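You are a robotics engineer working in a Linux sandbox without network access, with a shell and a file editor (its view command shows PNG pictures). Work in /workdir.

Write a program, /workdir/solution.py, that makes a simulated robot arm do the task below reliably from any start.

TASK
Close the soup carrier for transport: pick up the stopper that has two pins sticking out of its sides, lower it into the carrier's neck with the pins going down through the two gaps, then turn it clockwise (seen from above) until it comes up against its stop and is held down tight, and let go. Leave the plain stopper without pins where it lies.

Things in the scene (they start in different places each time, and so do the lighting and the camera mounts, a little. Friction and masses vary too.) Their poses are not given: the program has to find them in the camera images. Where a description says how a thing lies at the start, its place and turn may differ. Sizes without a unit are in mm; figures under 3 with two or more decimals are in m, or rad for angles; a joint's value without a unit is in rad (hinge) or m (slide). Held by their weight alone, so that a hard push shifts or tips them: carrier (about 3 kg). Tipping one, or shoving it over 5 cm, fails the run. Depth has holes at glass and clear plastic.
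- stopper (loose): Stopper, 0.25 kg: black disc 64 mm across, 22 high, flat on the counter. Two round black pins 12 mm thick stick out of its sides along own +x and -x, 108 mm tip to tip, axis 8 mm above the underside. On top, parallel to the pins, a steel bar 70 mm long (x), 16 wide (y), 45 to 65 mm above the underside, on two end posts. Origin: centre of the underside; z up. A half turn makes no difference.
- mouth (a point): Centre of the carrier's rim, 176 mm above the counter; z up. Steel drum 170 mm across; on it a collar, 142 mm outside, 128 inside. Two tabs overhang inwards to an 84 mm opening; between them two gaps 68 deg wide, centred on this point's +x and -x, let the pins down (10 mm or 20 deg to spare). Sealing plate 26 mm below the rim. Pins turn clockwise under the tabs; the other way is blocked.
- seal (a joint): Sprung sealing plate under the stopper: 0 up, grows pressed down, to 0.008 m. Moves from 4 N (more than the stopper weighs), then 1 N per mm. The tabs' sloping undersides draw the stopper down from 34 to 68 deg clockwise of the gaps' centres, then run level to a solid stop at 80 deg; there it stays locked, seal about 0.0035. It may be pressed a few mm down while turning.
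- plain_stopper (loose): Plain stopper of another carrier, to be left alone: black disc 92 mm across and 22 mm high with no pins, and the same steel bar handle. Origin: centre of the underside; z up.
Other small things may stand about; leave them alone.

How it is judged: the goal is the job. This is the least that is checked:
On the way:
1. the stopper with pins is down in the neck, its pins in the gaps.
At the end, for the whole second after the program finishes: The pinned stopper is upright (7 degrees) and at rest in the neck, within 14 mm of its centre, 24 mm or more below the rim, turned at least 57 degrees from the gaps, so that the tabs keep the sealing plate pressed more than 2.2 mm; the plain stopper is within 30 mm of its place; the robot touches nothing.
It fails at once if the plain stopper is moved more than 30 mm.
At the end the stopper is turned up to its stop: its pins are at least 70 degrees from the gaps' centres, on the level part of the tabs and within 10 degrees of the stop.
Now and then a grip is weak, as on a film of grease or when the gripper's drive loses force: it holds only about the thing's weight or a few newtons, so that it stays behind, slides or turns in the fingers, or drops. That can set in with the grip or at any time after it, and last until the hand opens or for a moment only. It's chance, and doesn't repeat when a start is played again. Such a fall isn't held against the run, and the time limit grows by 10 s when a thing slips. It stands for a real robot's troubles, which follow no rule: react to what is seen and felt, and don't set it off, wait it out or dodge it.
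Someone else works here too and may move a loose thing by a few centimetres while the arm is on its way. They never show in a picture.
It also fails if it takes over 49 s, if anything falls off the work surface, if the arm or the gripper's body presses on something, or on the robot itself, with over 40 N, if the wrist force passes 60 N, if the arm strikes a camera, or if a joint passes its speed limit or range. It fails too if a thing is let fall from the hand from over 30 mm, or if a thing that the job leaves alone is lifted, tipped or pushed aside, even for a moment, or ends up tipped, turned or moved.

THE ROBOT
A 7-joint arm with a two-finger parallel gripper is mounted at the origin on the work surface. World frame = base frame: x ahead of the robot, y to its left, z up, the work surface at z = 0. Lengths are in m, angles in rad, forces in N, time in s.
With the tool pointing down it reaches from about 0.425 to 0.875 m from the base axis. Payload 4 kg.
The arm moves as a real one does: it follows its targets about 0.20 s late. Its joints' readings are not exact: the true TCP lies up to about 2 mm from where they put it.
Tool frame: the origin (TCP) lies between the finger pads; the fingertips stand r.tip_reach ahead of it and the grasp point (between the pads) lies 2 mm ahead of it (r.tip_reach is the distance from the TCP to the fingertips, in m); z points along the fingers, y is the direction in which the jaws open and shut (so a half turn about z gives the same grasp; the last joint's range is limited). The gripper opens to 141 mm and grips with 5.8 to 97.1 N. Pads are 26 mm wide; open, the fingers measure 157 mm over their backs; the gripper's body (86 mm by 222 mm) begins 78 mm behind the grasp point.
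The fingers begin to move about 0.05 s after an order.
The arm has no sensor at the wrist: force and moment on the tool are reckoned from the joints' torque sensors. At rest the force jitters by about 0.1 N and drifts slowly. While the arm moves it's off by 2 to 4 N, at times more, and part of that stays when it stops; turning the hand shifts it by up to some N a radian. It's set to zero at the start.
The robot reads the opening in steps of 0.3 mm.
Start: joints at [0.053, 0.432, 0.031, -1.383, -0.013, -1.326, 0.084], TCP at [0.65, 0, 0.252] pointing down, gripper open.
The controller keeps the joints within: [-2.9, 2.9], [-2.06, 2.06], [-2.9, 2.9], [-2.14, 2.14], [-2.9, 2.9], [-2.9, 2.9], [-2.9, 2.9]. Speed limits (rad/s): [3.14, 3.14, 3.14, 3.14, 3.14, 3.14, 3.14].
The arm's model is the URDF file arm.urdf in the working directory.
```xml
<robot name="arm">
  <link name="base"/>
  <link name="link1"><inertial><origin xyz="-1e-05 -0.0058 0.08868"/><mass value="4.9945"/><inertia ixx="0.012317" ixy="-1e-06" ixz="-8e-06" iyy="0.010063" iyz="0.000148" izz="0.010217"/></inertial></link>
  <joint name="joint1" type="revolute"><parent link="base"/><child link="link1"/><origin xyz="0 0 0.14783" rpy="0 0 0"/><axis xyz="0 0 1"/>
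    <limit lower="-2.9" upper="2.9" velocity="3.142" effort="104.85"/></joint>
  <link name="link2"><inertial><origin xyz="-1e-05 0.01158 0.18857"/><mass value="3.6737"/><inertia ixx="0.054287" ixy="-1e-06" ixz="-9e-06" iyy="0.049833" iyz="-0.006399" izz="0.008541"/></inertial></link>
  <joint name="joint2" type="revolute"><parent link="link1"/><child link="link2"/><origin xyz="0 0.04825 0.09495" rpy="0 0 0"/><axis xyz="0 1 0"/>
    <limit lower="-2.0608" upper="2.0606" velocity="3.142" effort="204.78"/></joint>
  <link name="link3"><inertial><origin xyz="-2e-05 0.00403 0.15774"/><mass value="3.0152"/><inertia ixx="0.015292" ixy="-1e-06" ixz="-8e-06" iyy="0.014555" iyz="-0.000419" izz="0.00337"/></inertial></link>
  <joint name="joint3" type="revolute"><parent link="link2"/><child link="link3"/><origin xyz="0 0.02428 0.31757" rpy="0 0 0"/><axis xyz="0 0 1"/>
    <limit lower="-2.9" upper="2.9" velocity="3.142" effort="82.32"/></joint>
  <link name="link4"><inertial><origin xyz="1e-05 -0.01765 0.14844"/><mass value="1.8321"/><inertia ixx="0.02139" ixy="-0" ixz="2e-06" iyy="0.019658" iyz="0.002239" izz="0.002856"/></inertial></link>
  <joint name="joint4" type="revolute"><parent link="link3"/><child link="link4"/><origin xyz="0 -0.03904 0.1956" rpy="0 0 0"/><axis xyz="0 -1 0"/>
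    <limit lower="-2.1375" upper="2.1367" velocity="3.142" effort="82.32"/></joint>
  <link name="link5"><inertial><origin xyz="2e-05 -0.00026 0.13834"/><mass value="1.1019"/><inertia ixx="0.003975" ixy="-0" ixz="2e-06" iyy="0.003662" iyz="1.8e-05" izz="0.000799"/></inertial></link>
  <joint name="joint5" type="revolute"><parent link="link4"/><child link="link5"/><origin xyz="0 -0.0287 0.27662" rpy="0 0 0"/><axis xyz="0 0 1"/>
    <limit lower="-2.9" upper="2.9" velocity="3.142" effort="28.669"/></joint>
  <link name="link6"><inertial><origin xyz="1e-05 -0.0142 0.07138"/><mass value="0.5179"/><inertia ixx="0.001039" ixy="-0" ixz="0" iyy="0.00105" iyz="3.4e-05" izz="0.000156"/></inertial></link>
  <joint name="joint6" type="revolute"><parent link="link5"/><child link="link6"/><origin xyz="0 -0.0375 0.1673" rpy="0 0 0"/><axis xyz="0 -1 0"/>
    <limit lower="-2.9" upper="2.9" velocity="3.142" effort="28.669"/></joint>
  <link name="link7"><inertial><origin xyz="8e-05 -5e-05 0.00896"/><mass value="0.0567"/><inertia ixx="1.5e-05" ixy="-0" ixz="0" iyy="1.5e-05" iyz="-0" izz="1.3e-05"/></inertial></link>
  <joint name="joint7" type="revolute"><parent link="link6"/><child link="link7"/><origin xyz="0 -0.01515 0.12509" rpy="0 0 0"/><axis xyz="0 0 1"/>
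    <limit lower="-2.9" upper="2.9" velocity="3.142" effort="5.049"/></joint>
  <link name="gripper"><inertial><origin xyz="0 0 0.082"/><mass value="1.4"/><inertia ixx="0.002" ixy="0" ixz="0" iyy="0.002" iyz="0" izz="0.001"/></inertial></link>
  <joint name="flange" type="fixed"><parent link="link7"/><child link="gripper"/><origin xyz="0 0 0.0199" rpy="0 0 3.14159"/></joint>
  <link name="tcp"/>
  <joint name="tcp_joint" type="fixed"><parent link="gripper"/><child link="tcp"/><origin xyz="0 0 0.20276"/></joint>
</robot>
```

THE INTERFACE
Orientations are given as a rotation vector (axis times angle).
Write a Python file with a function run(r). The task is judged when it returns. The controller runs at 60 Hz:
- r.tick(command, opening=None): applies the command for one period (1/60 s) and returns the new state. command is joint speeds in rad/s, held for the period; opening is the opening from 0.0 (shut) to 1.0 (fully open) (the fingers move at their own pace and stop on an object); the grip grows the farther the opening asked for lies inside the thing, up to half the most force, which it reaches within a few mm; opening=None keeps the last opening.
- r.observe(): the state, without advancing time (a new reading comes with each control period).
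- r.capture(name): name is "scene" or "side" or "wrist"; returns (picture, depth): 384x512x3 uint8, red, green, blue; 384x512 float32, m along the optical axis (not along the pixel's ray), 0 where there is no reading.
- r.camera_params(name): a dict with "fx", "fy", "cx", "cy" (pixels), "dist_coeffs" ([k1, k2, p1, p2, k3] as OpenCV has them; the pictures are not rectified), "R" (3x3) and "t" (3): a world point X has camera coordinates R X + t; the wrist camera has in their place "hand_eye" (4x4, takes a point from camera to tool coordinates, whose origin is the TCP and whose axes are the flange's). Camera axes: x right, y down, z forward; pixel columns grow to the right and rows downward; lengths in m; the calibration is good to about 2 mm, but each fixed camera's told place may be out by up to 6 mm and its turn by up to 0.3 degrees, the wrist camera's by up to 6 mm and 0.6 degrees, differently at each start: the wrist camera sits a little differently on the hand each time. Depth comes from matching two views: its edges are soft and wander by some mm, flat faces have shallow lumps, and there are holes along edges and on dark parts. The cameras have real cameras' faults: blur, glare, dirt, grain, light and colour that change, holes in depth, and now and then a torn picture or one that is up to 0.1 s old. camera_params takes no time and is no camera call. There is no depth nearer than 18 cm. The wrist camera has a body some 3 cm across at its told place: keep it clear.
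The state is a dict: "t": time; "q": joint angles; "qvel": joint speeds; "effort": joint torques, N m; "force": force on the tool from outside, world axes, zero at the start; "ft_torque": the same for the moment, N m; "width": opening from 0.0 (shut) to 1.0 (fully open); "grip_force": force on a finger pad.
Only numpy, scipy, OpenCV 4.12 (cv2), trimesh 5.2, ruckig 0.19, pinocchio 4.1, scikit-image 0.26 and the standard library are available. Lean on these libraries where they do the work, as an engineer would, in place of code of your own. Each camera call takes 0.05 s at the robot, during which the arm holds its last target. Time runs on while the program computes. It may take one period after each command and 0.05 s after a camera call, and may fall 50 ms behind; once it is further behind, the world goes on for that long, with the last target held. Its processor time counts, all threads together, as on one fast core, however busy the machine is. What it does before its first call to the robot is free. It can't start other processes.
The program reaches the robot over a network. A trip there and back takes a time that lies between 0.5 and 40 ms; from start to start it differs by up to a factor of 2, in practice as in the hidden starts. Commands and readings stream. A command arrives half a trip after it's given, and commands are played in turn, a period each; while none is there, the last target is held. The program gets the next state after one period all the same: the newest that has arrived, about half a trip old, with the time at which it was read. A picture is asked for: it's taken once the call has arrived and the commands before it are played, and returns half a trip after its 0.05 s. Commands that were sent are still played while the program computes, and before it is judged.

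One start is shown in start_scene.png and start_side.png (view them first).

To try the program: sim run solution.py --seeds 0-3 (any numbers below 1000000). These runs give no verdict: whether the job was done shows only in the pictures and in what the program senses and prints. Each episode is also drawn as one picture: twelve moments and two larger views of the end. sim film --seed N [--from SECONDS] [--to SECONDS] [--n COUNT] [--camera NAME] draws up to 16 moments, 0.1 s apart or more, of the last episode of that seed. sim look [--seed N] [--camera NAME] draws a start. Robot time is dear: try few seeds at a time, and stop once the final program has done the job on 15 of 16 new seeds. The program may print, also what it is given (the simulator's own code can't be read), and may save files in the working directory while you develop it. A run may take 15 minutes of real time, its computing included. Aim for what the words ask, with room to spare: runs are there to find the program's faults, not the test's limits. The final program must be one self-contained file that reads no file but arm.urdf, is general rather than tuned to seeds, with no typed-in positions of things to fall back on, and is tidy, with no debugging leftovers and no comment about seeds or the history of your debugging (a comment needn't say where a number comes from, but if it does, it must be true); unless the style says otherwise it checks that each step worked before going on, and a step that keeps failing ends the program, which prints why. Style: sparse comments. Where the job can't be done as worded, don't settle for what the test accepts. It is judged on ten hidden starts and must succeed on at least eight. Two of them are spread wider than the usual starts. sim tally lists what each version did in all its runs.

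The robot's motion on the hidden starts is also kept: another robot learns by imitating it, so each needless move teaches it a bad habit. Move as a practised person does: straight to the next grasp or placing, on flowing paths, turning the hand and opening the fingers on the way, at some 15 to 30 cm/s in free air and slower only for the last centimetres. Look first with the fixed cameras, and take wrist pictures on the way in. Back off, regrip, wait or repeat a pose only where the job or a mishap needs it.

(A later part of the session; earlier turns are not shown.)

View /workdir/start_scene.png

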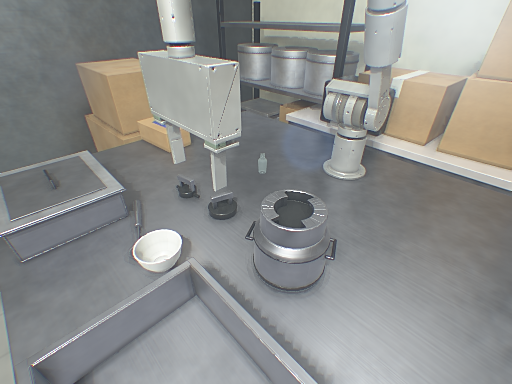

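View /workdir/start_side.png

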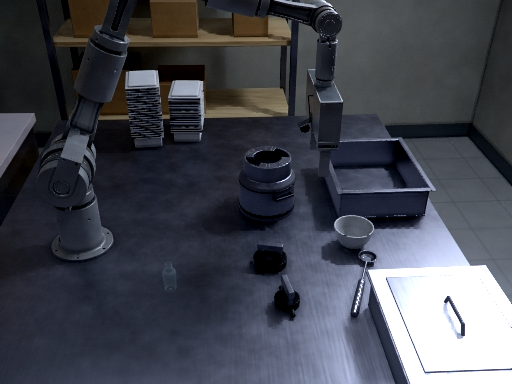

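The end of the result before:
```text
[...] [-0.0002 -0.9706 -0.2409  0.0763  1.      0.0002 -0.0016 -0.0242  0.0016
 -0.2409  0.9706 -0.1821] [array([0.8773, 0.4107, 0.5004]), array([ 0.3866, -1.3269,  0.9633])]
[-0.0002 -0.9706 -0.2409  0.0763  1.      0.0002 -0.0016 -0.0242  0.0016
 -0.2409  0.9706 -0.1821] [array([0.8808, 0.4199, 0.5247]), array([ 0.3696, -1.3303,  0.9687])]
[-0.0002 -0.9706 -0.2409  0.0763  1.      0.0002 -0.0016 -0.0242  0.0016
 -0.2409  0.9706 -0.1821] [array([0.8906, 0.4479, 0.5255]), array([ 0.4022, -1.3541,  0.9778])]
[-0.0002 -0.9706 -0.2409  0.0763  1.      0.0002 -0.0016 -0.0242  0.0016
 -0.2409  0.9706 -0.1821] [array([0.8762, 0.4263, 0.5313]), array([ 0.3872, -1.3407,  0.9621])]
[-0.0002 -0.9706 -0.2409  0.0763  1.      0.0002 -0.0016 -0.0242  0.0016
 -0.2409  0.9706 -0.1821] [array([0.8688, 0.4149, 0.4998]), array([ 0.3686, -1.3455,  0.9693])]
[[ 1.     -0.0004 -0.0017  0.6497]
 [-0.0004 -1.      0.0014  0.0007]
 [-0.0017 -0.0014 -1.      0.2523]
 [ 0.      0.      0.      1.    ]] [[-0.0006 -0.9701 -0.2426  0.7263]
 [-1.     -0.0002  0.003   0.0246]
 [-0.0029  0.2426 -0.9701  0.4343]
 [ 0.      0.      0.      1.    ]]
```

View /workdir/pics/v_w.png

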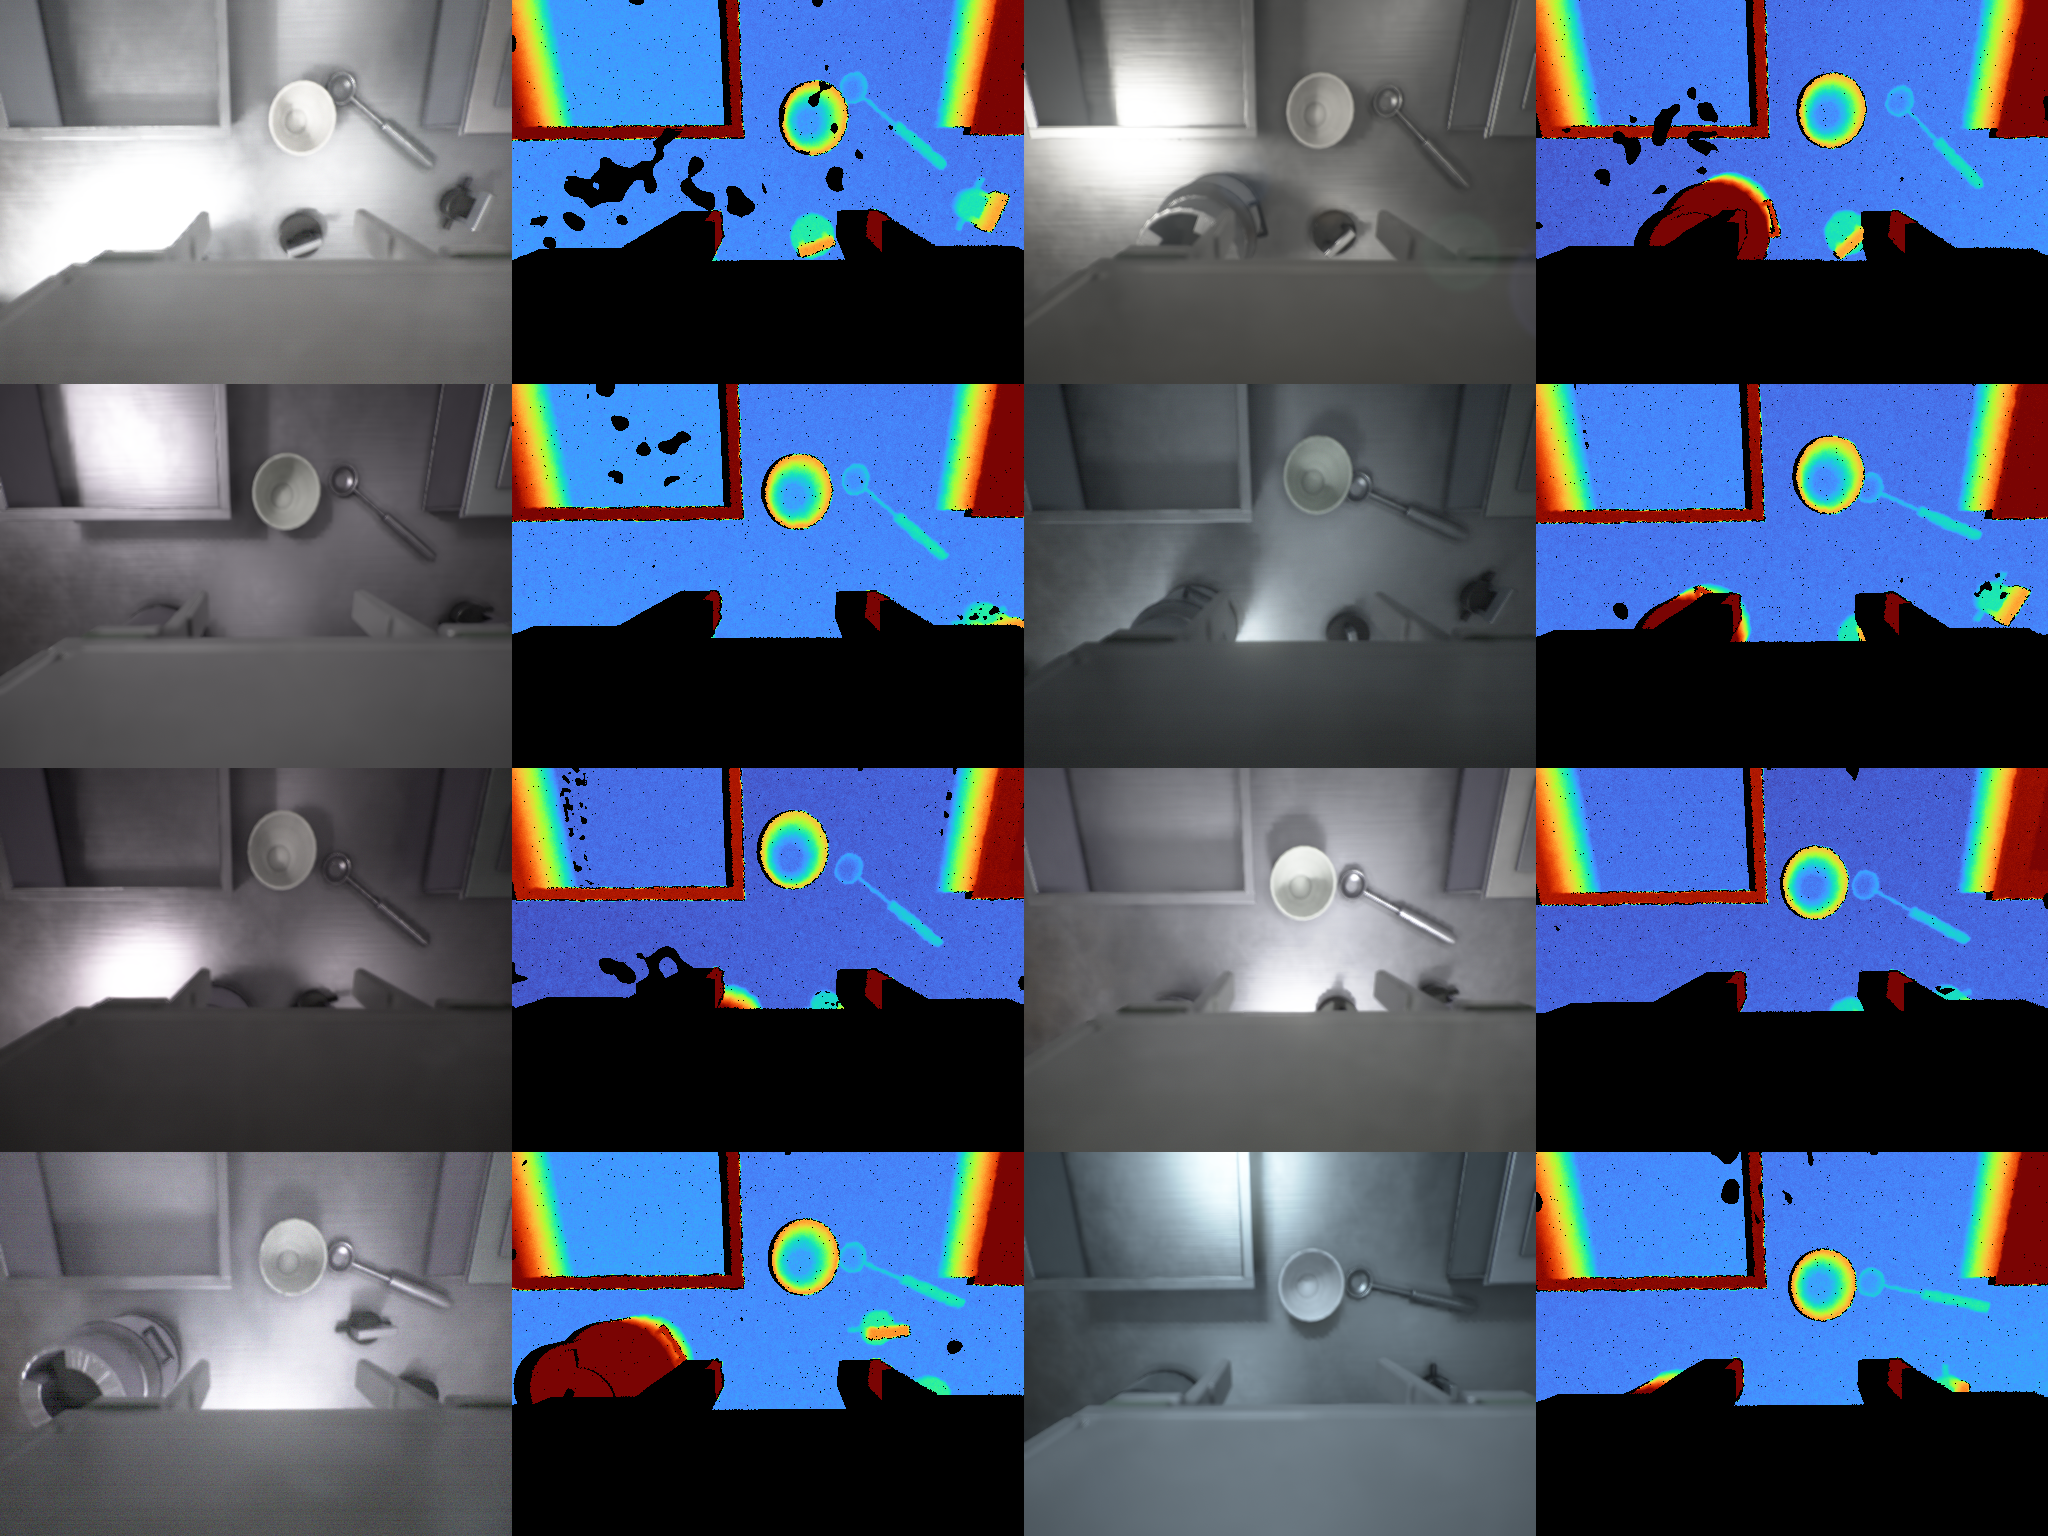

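```bash
cd /workdir; cat > dev/v3.py <<'E'
import pickle,glob,cv2,numpy as np, pinocchio as pin
np.set_printoptions(precision=4,suppress=True,linewidth=200)
m=pin.buildModelFromUrdf('arm.urdf');D=m.createData();fid=m.getFrameId('tcp')
fs=sorted(glob.glob('data/g*.pkl'))
rows=[]
def plane(P):
    P=P[np.abs(P[:,2])<.02]
    for th in(.01,.005,.003,.003):
        A=np.c_[P[:,0]-.6,P[:,1],np.ones(len(P))];c=np.linalg.lstsq(A,P[:,2],rcond=None)[0];e=A@c-P[:,2];P=P[np.abs(e)<max(th,2*e.std())]
    return c,e.std()
for f in fs:
    d=pickle.load(open(f,'rb'))
    pin.framesForwardKinematics(m,D,d['s']['q']);T=D.oMf[fid].homogeneous
    p=d['wrist_p'];H=p['hand_eye'];C=T@H
    row=[]
    for im,dep in d['wrist']:
        u,v=np.meshgrid(np.arange(512.),np.arange(384.))
        X=np.dstack([(u-p['cx'])/p['fx'],(v-p['cy'])/p['fy'],np.ones_like(u)])*dep[...,None]
        P=X@C[:3,:3].T+C[:3,3];Q=X@H[:3,:3].T+H[:3,3]
        k=(dep>0)&(P[...,0]<.7)
        s=str(plane(P[k]))
        for sg in(-1,1):
            F=Q[(dep>0)&(Q[...,2]<.03)&(np.abs(Q[...,1]-sg*.072)<.02)&(np.abs(Q[...,0])<.03)]*1000
            s+=f' | {len(F)} x{np.percentile(F[:,0],[2,98]).round(1)} y{np.percentile(F[:,1],[10,50,90]).round(1)} z{np.percentile(F[:,2],[98]).round(1)}'
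        print(s)
    h=cv2.applyColorMap(np.clip((dep-.17)/.06*255,0,255).astype(np.uint8),cv2.COLORMAP_TURBO);h[dep==0]=0
    rows.append(cv2.resize(np.hstack([im[195:275,160:410,::-1],h[195:275,160:410]]),None,fx=3,fy=3,interpolation=cv2.INTER_NEAREST))
    for cam in('scene','side'):
        p=d[cam+'_p'];K=np.array([[p['fx'],0,p['cx']],[0,p['fy'],p['cy']],[0,0,1]])
        n=cv2.undistortPoints(np.stack([u,v],-1).reshape(-1,1,2),K,p['dist_coeffs']).reshape(384,512,2)
        dep=d[cam][0][1];P=(np.dstack([n,np.ones((384,512))])*dep[...,None]-p['t'])@p['R']
        print('   ',cam,plane(P[(dep>0)&(P[...,0]>.3)&(P[...,0]<.7)&(abs(P[...,1])<.45)]))
cv2.imwrite(f'pics/v_w.png',np.vstack(rows[:6]))
E
python dev/v3.py
```

View /workdir/pics/v_w.png

```text
(array([-0.0062,  0.0047,  0.0003]), np.float64(0.001031944360081269)) | 272 x[-19.7  10.5] y[-75.  -69.1 -68.5] z[21.6] | 517 x[-13.6  10.3] y[70.9 71.5 74.5] z[11.1]
(array([-0.006 ,  0.0046,  0.0003]), np.float64(0.0010339926784109768)) | 248 x[-13.3  10.4] y[-74.3 -69.1 -68.4] z[13.5] | 513 x[-13.8  10.6] y[70.7 71.4 74. ] z[11.1]
    scene (array([-0.0042,  0.0031,  0.0023]), np.float64(0.0013782198709669459))
    side (array([-0.0077,  0.0023, -0.0036]), np.float64(0.0029591624443571322))
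(array([-0.0036, -0.0082, -0.0026]), np.float64(0.0010379329106154488)) | 305 x[-17.4   9.4] y[-75.8 -69.9 -69.2] z[23.] | 551 x[-15.4   8.3] y[70.2 71.  74.5] z[13.4]
(array([-0.0042, -0.0082, -0.0026]), np.float64(0.001036770470786903)) | 297 x[-18.6   9.3] y[-75.7 -70.2 -69.5] z[21.9] | 550 x[-15.4   8.3] y[70.1 71.  74.9] z[12.8]
    scene (array([ 0.0008,  0.0047, -0.0041]), np.float64(0.0013427982416921727))
    side (array([ 0.0039,  0.0023, -0.0025]), np.float64(0.002729987418255451))
(array([-0.0065,  0.001 ,  0.0013]), np.float64(0.001025085307616903)) | 257 x[-14.2  13.7] y[-76.1 -70.7 -70.2] z[20.7] | 463 x[-10.2  13.1] y[69.  69.6 72.5] z[10.9]
(array([-0.0066,  0.001 ,  0.0013]), np.float64(0.0010257283127692474)) | 254 x[-12.7  13.8] y[-76.2 -71.  -70.2] z[15.1] | 474 x[-10.7  13.4] y[69.  69.7 72.8] z[10.2]
    scene (array([ 0.0011, -0.0018,  0.0007]), np.float64(0.0013728496633465567))
    side (array([ 0.002 , -0.0055, -0.0025]), np.float64(0.0028140005999126518))
(array([-0.0071, -0.0014, -0.0018]), np.float64(0.001030969589448322)) | 288 x[-17.3  10.8] y[-81.4 -75.1 -74.2] z[20.3] | 490 x[-13.4  11. ] y[65.3 65.9 69. ] z[12.1]
(array([-0.007 , -0.0014, -0.0018]), np.float64(0.0010305729588960413)) | 293 x[-15.2  10.9] y[-81.3 -75.1 -74.5] z[23.7] | 492 x[-13.4  11.1] y[65.4 66.  69.1] z[12.2]
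    scene (array([ 0.    ,  0.0024, -0.0032]), np.float64(0.0013163987074034673))
    side (array([-0.0083, -0.0005, -0.0015]), np.float64(0.0030260322270017417))
(array([-0.0038, -0.0043, -0.006 ]), np.float64(0.0010361173184881601)) | 272 x[-11.4  17.8] y[-74.9 -69.6 -69.1] z[26.5] | 542 x[-7.2 16.7] y[70.7 71.4 74.4] z[15.5]
(array([-0.0037, -0.0043, -0.0061]), np.float64(0.0010328454268570672)) | 273 x[-9.9 17.9] y[-75.  -69.7 -69.1] z[21.1] | 548 x[-7.  16.9] y[70.8 71.5 74.6] z[16.3]
    scene (array([-0.0026, -0.0018,  0.0033]), np.float64(0.0013236285080433976))
    side (array([-0.0004,  0.0041,  0.0008]), np.float64(0.003064180227054539))
(array([-0.0072, -0.0017, -0.0054]), np.float64(0.0010312995790907476)) | 314 x[-15.   14.6] y[-76.6 -70.5 -69.9] z[24.4] | 567 x[-8.6 15.2] y[68.9 69.5 72.5] z[15.5]
(array([-0.0068, -0.0018, -0.0054]), np.float64(0.001032654876259162)) | 307 x[-12.9  14.3] y[-76.8 -70.7 -69.9] z[25.1] | 567 x[-8.5 14.8] y[69.  69.7 72.5] z[16.4]
    scene (array([-0.0027,  0.0013,  0.0023]), np.float64(0.0013788073248006435))
    side (array([-0.0028,  0.0055,  0.0008]), np.float64(0.002898276616947611))
(array([-0.007 , -0.0004,  0.002 ]), np.float64(0.0010225586851947469)) | 242 x[-22.2  12.9] y[-74.5 -69.3 -68.7] z[25.] | 460 x[-10.7  12.8] y[71.1 71.6 74.8] z[10.6]
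(array([-0.0073, -0.0003,  0.002 ]), np.float64(0.0010221770654724172)) | 228 x[-18.  13.] y[-74.8 -69.3 -68.6] z[22.2] | 448 x[-10.7  12.9] y[70.8 71.5 74.4] z[8.]
    scene (array([0.0025, 0.0001, 0.0036]), np.float64(0.0013792160050110035))
    side (array([ 0.0022,  0.0031, -0.0026]), np.float64(0.0031724459882880875))
(array([-0.01  , -0.0058,  0.0016]), np.float64(0.001023028198204769)) | 262 x[-13.4  13.1] y[-77.7 -72.4 -71.7] z[15.3] | 465 x[-10.1  13.6] y[67.3 67.9 71.1] z[10.1]
(array([-0.01  , -0.0058,  0.0016]), np.float64(0.00102048199176637)) | 267 x[-17.8  12.9] y[-78.2 -72.5 -71.7] z[25.9] | 472 x[-10.2  13.5] y[67.4 67.9 71.2] z[10.6]
    scene (array([-0.0031,  0.0009,  0.0006]), np.float64(0.001280179306604973))
    side (array([ 0.0003, -0.0011,  0.0005]), np.float64(0.0033328038479456356))
```

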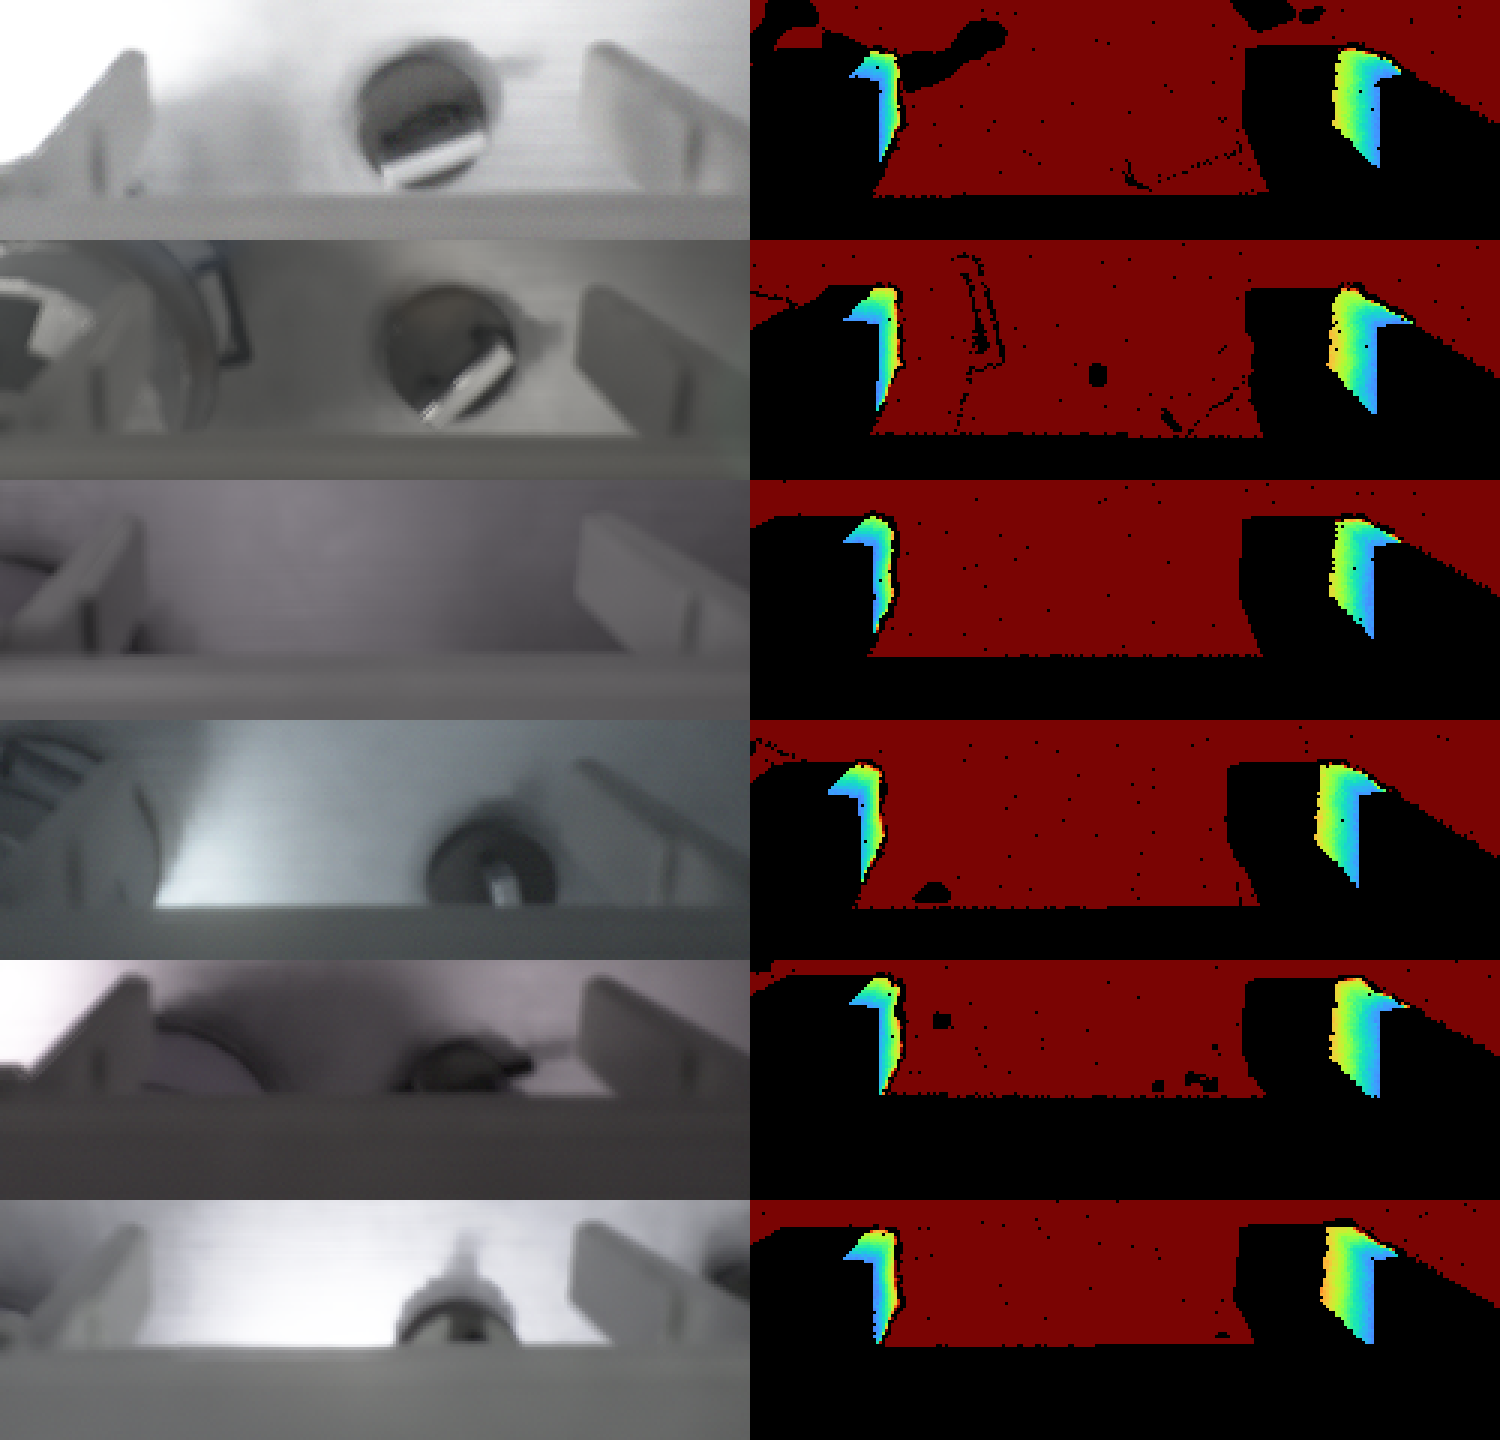

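```bash
cd /workdir; cat > dev/vis.py <<'E'
import cv2
import numpy as np
from scipy import ndimage
from scipy.optimize import least_squares
from scipy.spatial.transform import Rotation

RIM_Z = 0.176
BAR_TOP = 0.065
DISC_R, PLAIN_R, DISC_TOP = 0.032, 0.046, 0.022

def rays(p):
    K = np.array([[p["fx"], 0, p["cx"]], [0, p["fy"], p["cy"]], [0, 0, 1]])
    uv = np.mgrid[:384, :512][::-1].reshape(2, -1).T.astype(np.float32)
    xy = cv2.undistortPoints(uv[:, None], K, np.asarray(p["dist_coeffs"], float))[:, 0]
    return np.c_[xy, np.ones(len(xy), np.float32)]

def counter_plane(pts):
    pts = pts[np.abs(pts[:, 2]) < 0.03]
    pts = pts[::max(1, len(pts) // 3000)].astype(float)
    A = np.c_[pts[:, :2], np.ones(len(pts))]
    c = np.array([0, 0, np.median(pts[:, 2])])
    for tol in (0.008, 0.005, 0.004):
        keep = np.abs(A @ c - pts[:, 2]) < tol
        c = np.linalg.lstsq(A[keep], pts[keep, 2], rcond=None)[0]
    return c

class View:
    def __init__(self, T, dirs, depth):
        depth = depth.ravel()
        ok = depth > 0
        self.eye = T[:3, 3].copy()
        self.pts = (dirs[ok] * depth[ok, None]) @ T[:3, :3].T.astype(np.float32) + self.eye.astype(np.float32)
    def level(self):
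        rad=np.hypot(self.pts[:,0],self.pts[:,1])
        self.pts=self.pts[(rad>0.25)&(rad<1.0)&(self.pts[:,0]>0)]
        c = counter_plane(self.pts)
        self.pts[:, 2] -= self.pts[:, :2] @ c[:2] + c[2]
        self.eye[2] -= self.eye[:2] @ c[:2] + c[2]
    def slice(self, centre, radius, lo, hi):
        """Seen points between two heights, and where rays passed freely through the top one."""
        p = self.pts
        hit = p[(p[:, 2] > lo) & (p[:, 2] < hi + 0.006), :2]
        p = p[p[:, 2] < lo]
        free = self.eye[:2] + (p[:, :2] - self.eye[:2]) * ((hi - self.eye[2]) / (p[:, 2] - self.eye[2]))[:, None]
        return [a[((a - centre) ** 2).sum(1) < radius ** 2] for a in (hit, free)]

def local(xy, pose):
    c, s = np.cos(pose[2]), np.sin(pose[2])
    d = xy - pose[:2]
    return np.abs(c * d[:, 0] + s * d[:, 1]), np.abs(c * d[:, 1] - s * d[:, 0])

def rim_outline(x, y):
    r = np.hypot(x, y)
    gap = x * np.sin(np.radians(34)) - y * np.cos(np.radians(34))
    return np.maximum(np.maximum(r - 0.071, 0.042 - r), np.minimum(0.064 - r, gap))

def bar_outline(x, y):
    return np.maximum(x - 0.035, y - 0.008)

def gather(views,*a):
    s=[v.slice(*a) for v in views]
    return np.vstack([i[0] for i in s]),np.vstack([i[1] for i in s])

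def misfit(pose, layers):
    return np.concatenate([np.maximum(0, sign * outline(*local(xy, pose)) + 0.0005)
                           for outline, hit, free in layers for sign, xy in ((1, hit), (-1, free))])

def fit(layers, guesses):
    best = min(guesses, key=lambda g: np.minimum(misfit(g, layers), 0.005).sum())
    res = least_squares(misfit, best, args=(layers,), loss="cauchy", f_scale=0.002, x_scale=[1, 1, 20], max_nfev=15)
    return res.x, res.fun

CELL=0.004
def grid(xy):
    return np.histogram2d(xy[:,0],xy[:,1],bins=(250,500),range=((0,1),(-1,1)))[0].astype(np.float32)
def find_carrier(views):
    p=np.vstack([v.pts for v in views])
    r=np.hypot(*np.mgrid[-30:31,-30:31])*CELL
    top=(grid(p[np.abs(p[:,2]-RIM_Z)<0.008])>0).astype(np.float32)
    wall=(grid(p[(p[:,2]>0.03)&(p[:,2]<0.1)])>0).astype(np.float32)
    score=cv2.filter2D(top,-1,((r>0.042)&(r<0.072))*1.0-((r<0.036)|(r>0.08))*1.0)+cv2.filter2D(wall,-1,(np.abs(r-0.085)<0.006)*1.0-(r<0.07))
    i=np.unravel_index(score.argmax(),score.shape)
    c=(np.array(i)+.5)*CELL-[0,1]
    return c,score.max()
def fit_mouth(views,c):
    L=[(rim_outline,*gather(views,c,0.09,RIM_Z-0.008,RIM_Z))]
    pose,e=fit(L,[np.r_[c,a] for a in np.radians(np.arange(0,180,10))])
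    return pose,L,e
def find_bars(views):
    p=np.vstack([v.pts for v in views])
    p=p[(p[:,2]>0.045)&(p[:,2]<0.2)]
    g=grid(p)
    lab,n=ndimage.label(ndimage.binary_dilation(g>0,iterations=1),np.ones((3,3)))
    ids=lab[tuple(((p[:,:2]+[0,1])/CELL).astype(int).T)]
    out=[]
    for i in np.flatnonzero(np.bincount(ids)>=20):
        b=p[ids==i]
        c=np.median(b[:,:2],0)
        w,V=np.linalg.eigh(np.cov(b[:,:2].T))
        out.append((c,np.sqrt(w),np.percentile(b[:,2],90),len(b),np.arctan2(V[1,1],V[0,1])))
    return out
E
cat > dev/t1.py <<'E'
import sys;sys.path.insert(0,'dev')
from vis import *
import pickle,glob,time
np.set_printoptions(precision=4,suppress=True,linewidth=200)
rows=[]
for f in sorted(glob.glob('data/g*.pkl')):
    d=pickle.load(open(f,'rb'));vs=[];t=time.process_time()
    for c in('scene','side'):
        p=d[c+'_p'];T=np.eye(4);T[:3,:3]=p['R'].T;T[:3,3]=-p['R'].T@p['t']
        v=View(T,rays(p),d[c][0][1]);v.level();vs.append(v)
    t1=time.process_time()
    c,s=find_carrier(vs);print('carrier',c,s,t1-t,time.process_time()-t1)
    row=[]
    def draw(L,c):
        im=np.zeros((200,200,3),np.uint8)
        for xy,col in((L[2],(255,0,0)),(L[1],(0,255,255))):
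            for a in ((xy-c)*1000+100).astype(int): cv2.circle(im,tuple(map(int,a)),0,col)
        return im
    for v in vs:
        pose,L,e=fit_mouth([v],c);print('   ',pose[:2],np.degrees(pose[2]),len(L[0][1]),(e>.003).mean());row.append(draw(L[0],c))
    for b in find_bars(vs):
        ok=b[1][1]<.03 and b[2]<.08
        if ok:
            print('  bar',b, 'dist',np.linalg.norm(b[0]-c))
            for v in vs:
                L=(bar_outline,*v.slice(b[0],.06,.045,.065));row.append(draw(L,b[0]))
                L=(bar_outline,*v.slice(b[0],.07,.012,.022));row.append(draw(L,b[0]))
    rows.append(np.hstack((row+[row[0]*0]*10)[:10]))
cv2.imwrite('pics/t.png',np.vstack(rows))
E
python dev/t1.py
```

View /workdir/pics/t.png

```text
carrier [0.418 0.202] 690.0 0.16133211699999994 0.062004519999999896
    [0.4201 0.1996] 9.561778788053577 1119 0.022026431718061675
    [0.4154 0.202 ] 2.048846012670228 307 0.10381861575178998
  bar (array([ 0.53  , -0.0677], dtype=float32), array([0.0071, 0.0206]), np.float32(0.063655816), 229, np.float64(1.9435973096647565)) dist 0.29198452016598303
  bar (array([ 0.5887, -0.3906], dtype=float32), array([0.008 , 0.0192]), np.float32(0.06345128), 333, np.float64(2.7565989907482056)) dist 0.6166826509776886
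carrier [0.574 0.158] 722.0 0.14256163599999994 0.06085995199999994
    [0.5733 0.1573] 13.899507820410854 1294 0.01641232363950475
    [0.5747 0.1566] 17.97702888577707 307 0.08408408408408409
  bar (array([ 0.4759, -0.288 ], dtype=float32), array([0.0075, 0.0198]), np.float32(0.06210565), 219, np.float64(2.248314400413643)) dist 0.45670447264773906
  bar (array([ 0.5452, -0.0799], dtype=float32), array([0.0089, 0.0205]), np.float32(0.062035874), 235, np.float64(2.336008436574029)) dist 0.23968723284555396
carrier [0.482 0.226] 714.0 0.1425949649999998 0.047844346000000204
    [0.4807 0.2288] 41.23866629636549 1295 0.016933497536945813
    [0.4822 0.2179] 44.49695932238946 311 0.10863509749303621
  bar (array([ 0.4169, -0.0916], dtype=float32), array([0.0091, 0.0186]), np.float32(0.062072404), 232, np.float64(3.014374214148723)) dist 0.32419823874270537
  bar (array([ 0.5345, -0.427 ], dtype=float32), array([0.0068, 0.0201]), np.float32(0.06147608), 253, np.float64(1.871883549843278)) dist 0.6551179830464581
carrier [0.526 0.198] 749.0 0.1568269899999999 0.0625313209999998
    [0.5249 0.2006] 61.69376865055143 1451 0.016284036305392418
    [0.522  0.1928] 67.37785544898873 354 0.051627384960718295
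  bar (array([ 0.4995, -0.124 ], dtype=float32), array([0.0095, 0.0195]), np.float32(0.062480845), 309, np.float64(-2.77907589019093)) dist 0.3231221005751992
  bar (array([ 0.5767, -0.3946], dtype=float32), array([0.0111, 0.0177]), np.float32(0.062870584), 315, np.float64(2.697521679085588)) dist 0.5947194350898733
carrier [0.478 0.122] 740.0 0.14451891700000008 0.0603490980000001
    [0.4822 0.1189] 24.9991118176588 987 0.0219278209227958
    [0.4771 0.1189] 34.36962558653375 405 0.08598351001177856
  bar (array([ 0.4814, -0.2592], dtype=float32), array([0.007 , 0.0197]), np.float32(0.064831525), 194, np.float64(2.4238343402313602)) dist 0.3812502158823948
  bar (array([ 0.5216, -0.0932], dtype=float32), array([0.0075, 0.0193]), np.float32(0.06555139), 240, np.float64(1.8151929489417737)) dist 0.21955916017680058
carrier [0.45  0.266] 734.0 0.1445123370000001 0.048812357000000084
    [0.4535 0.2665] 11.772365898064482 1253 0.017356475300400534
    [0.4496 0.2585] 14.579052615638528 163 0.09609120521172639
  bar (array([ 0.487, -0.094], dtype=float32), array([0.0069, 0.0188]), np.float32(0.06328767), 233, np.float64(2.7793765743006107)) dist 0.3619386816292591
  bar (array([ 0.5263, -0.3027], dtype=float32), array([0.007 , 0.0223]), np.float32(0.060147688), 218, np.float64(1.7887579190944993)) dist 0.5737451121568435
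carrier [0.598 0.274] 720.0 0.15493516899999982 0.04904316399999953
    [0.5981 0.2712] 30.77344901943625 2142 0.010038610038610039
    [0.5964 0.2752] 44.610226290584926 180 0.07449856733524356
  bar (array([ 0.5113, -0.3072], dtype=float32), array([0.0055, 0.021 ]), np.float32(0.06354675), 203, np.float64(0.9732752374510792)) dist 0.5876558804801496
  bar (array([ 0.6565, -0.1786], dtype=float32), array([0.0057, 0.0227]), np.float32(0.06389221), 227, np.float64(1.6063956377630364)) dist 0.4563746228683368
carrier [0.482 0.27 ] 761.0 0.14926378299999943 0.0483234760000002
    [0.4847 0.2703] 20.950644474586998 1882 0.014404190309908338
    [0.4714 0.2709] 20.93384662510688 236 0.07581227436823104
  bar (array([ 0.4167, -0.598 ], dtype=float32), array([0.0082, 0.0121]), np.float32(0.07819324), 32, np.float64(2.7468922067149197)) dist 0.8704798876953116
  bar (array([ 0.4359, -0.0548], dtype=float32), array([0.0093, 0.019 ]), np.float32(0.06298356), 263, np.float64(2.6717808669657903)) dist 0.32807563181586635
  bar (array([ 0.5251, -0.3   ], dtype=float32), array([0.0077, 0.02  ]), np.float32(0.06305629), 281, np.float64(-2.930420169060137)) dist 0.5716209686005603
```

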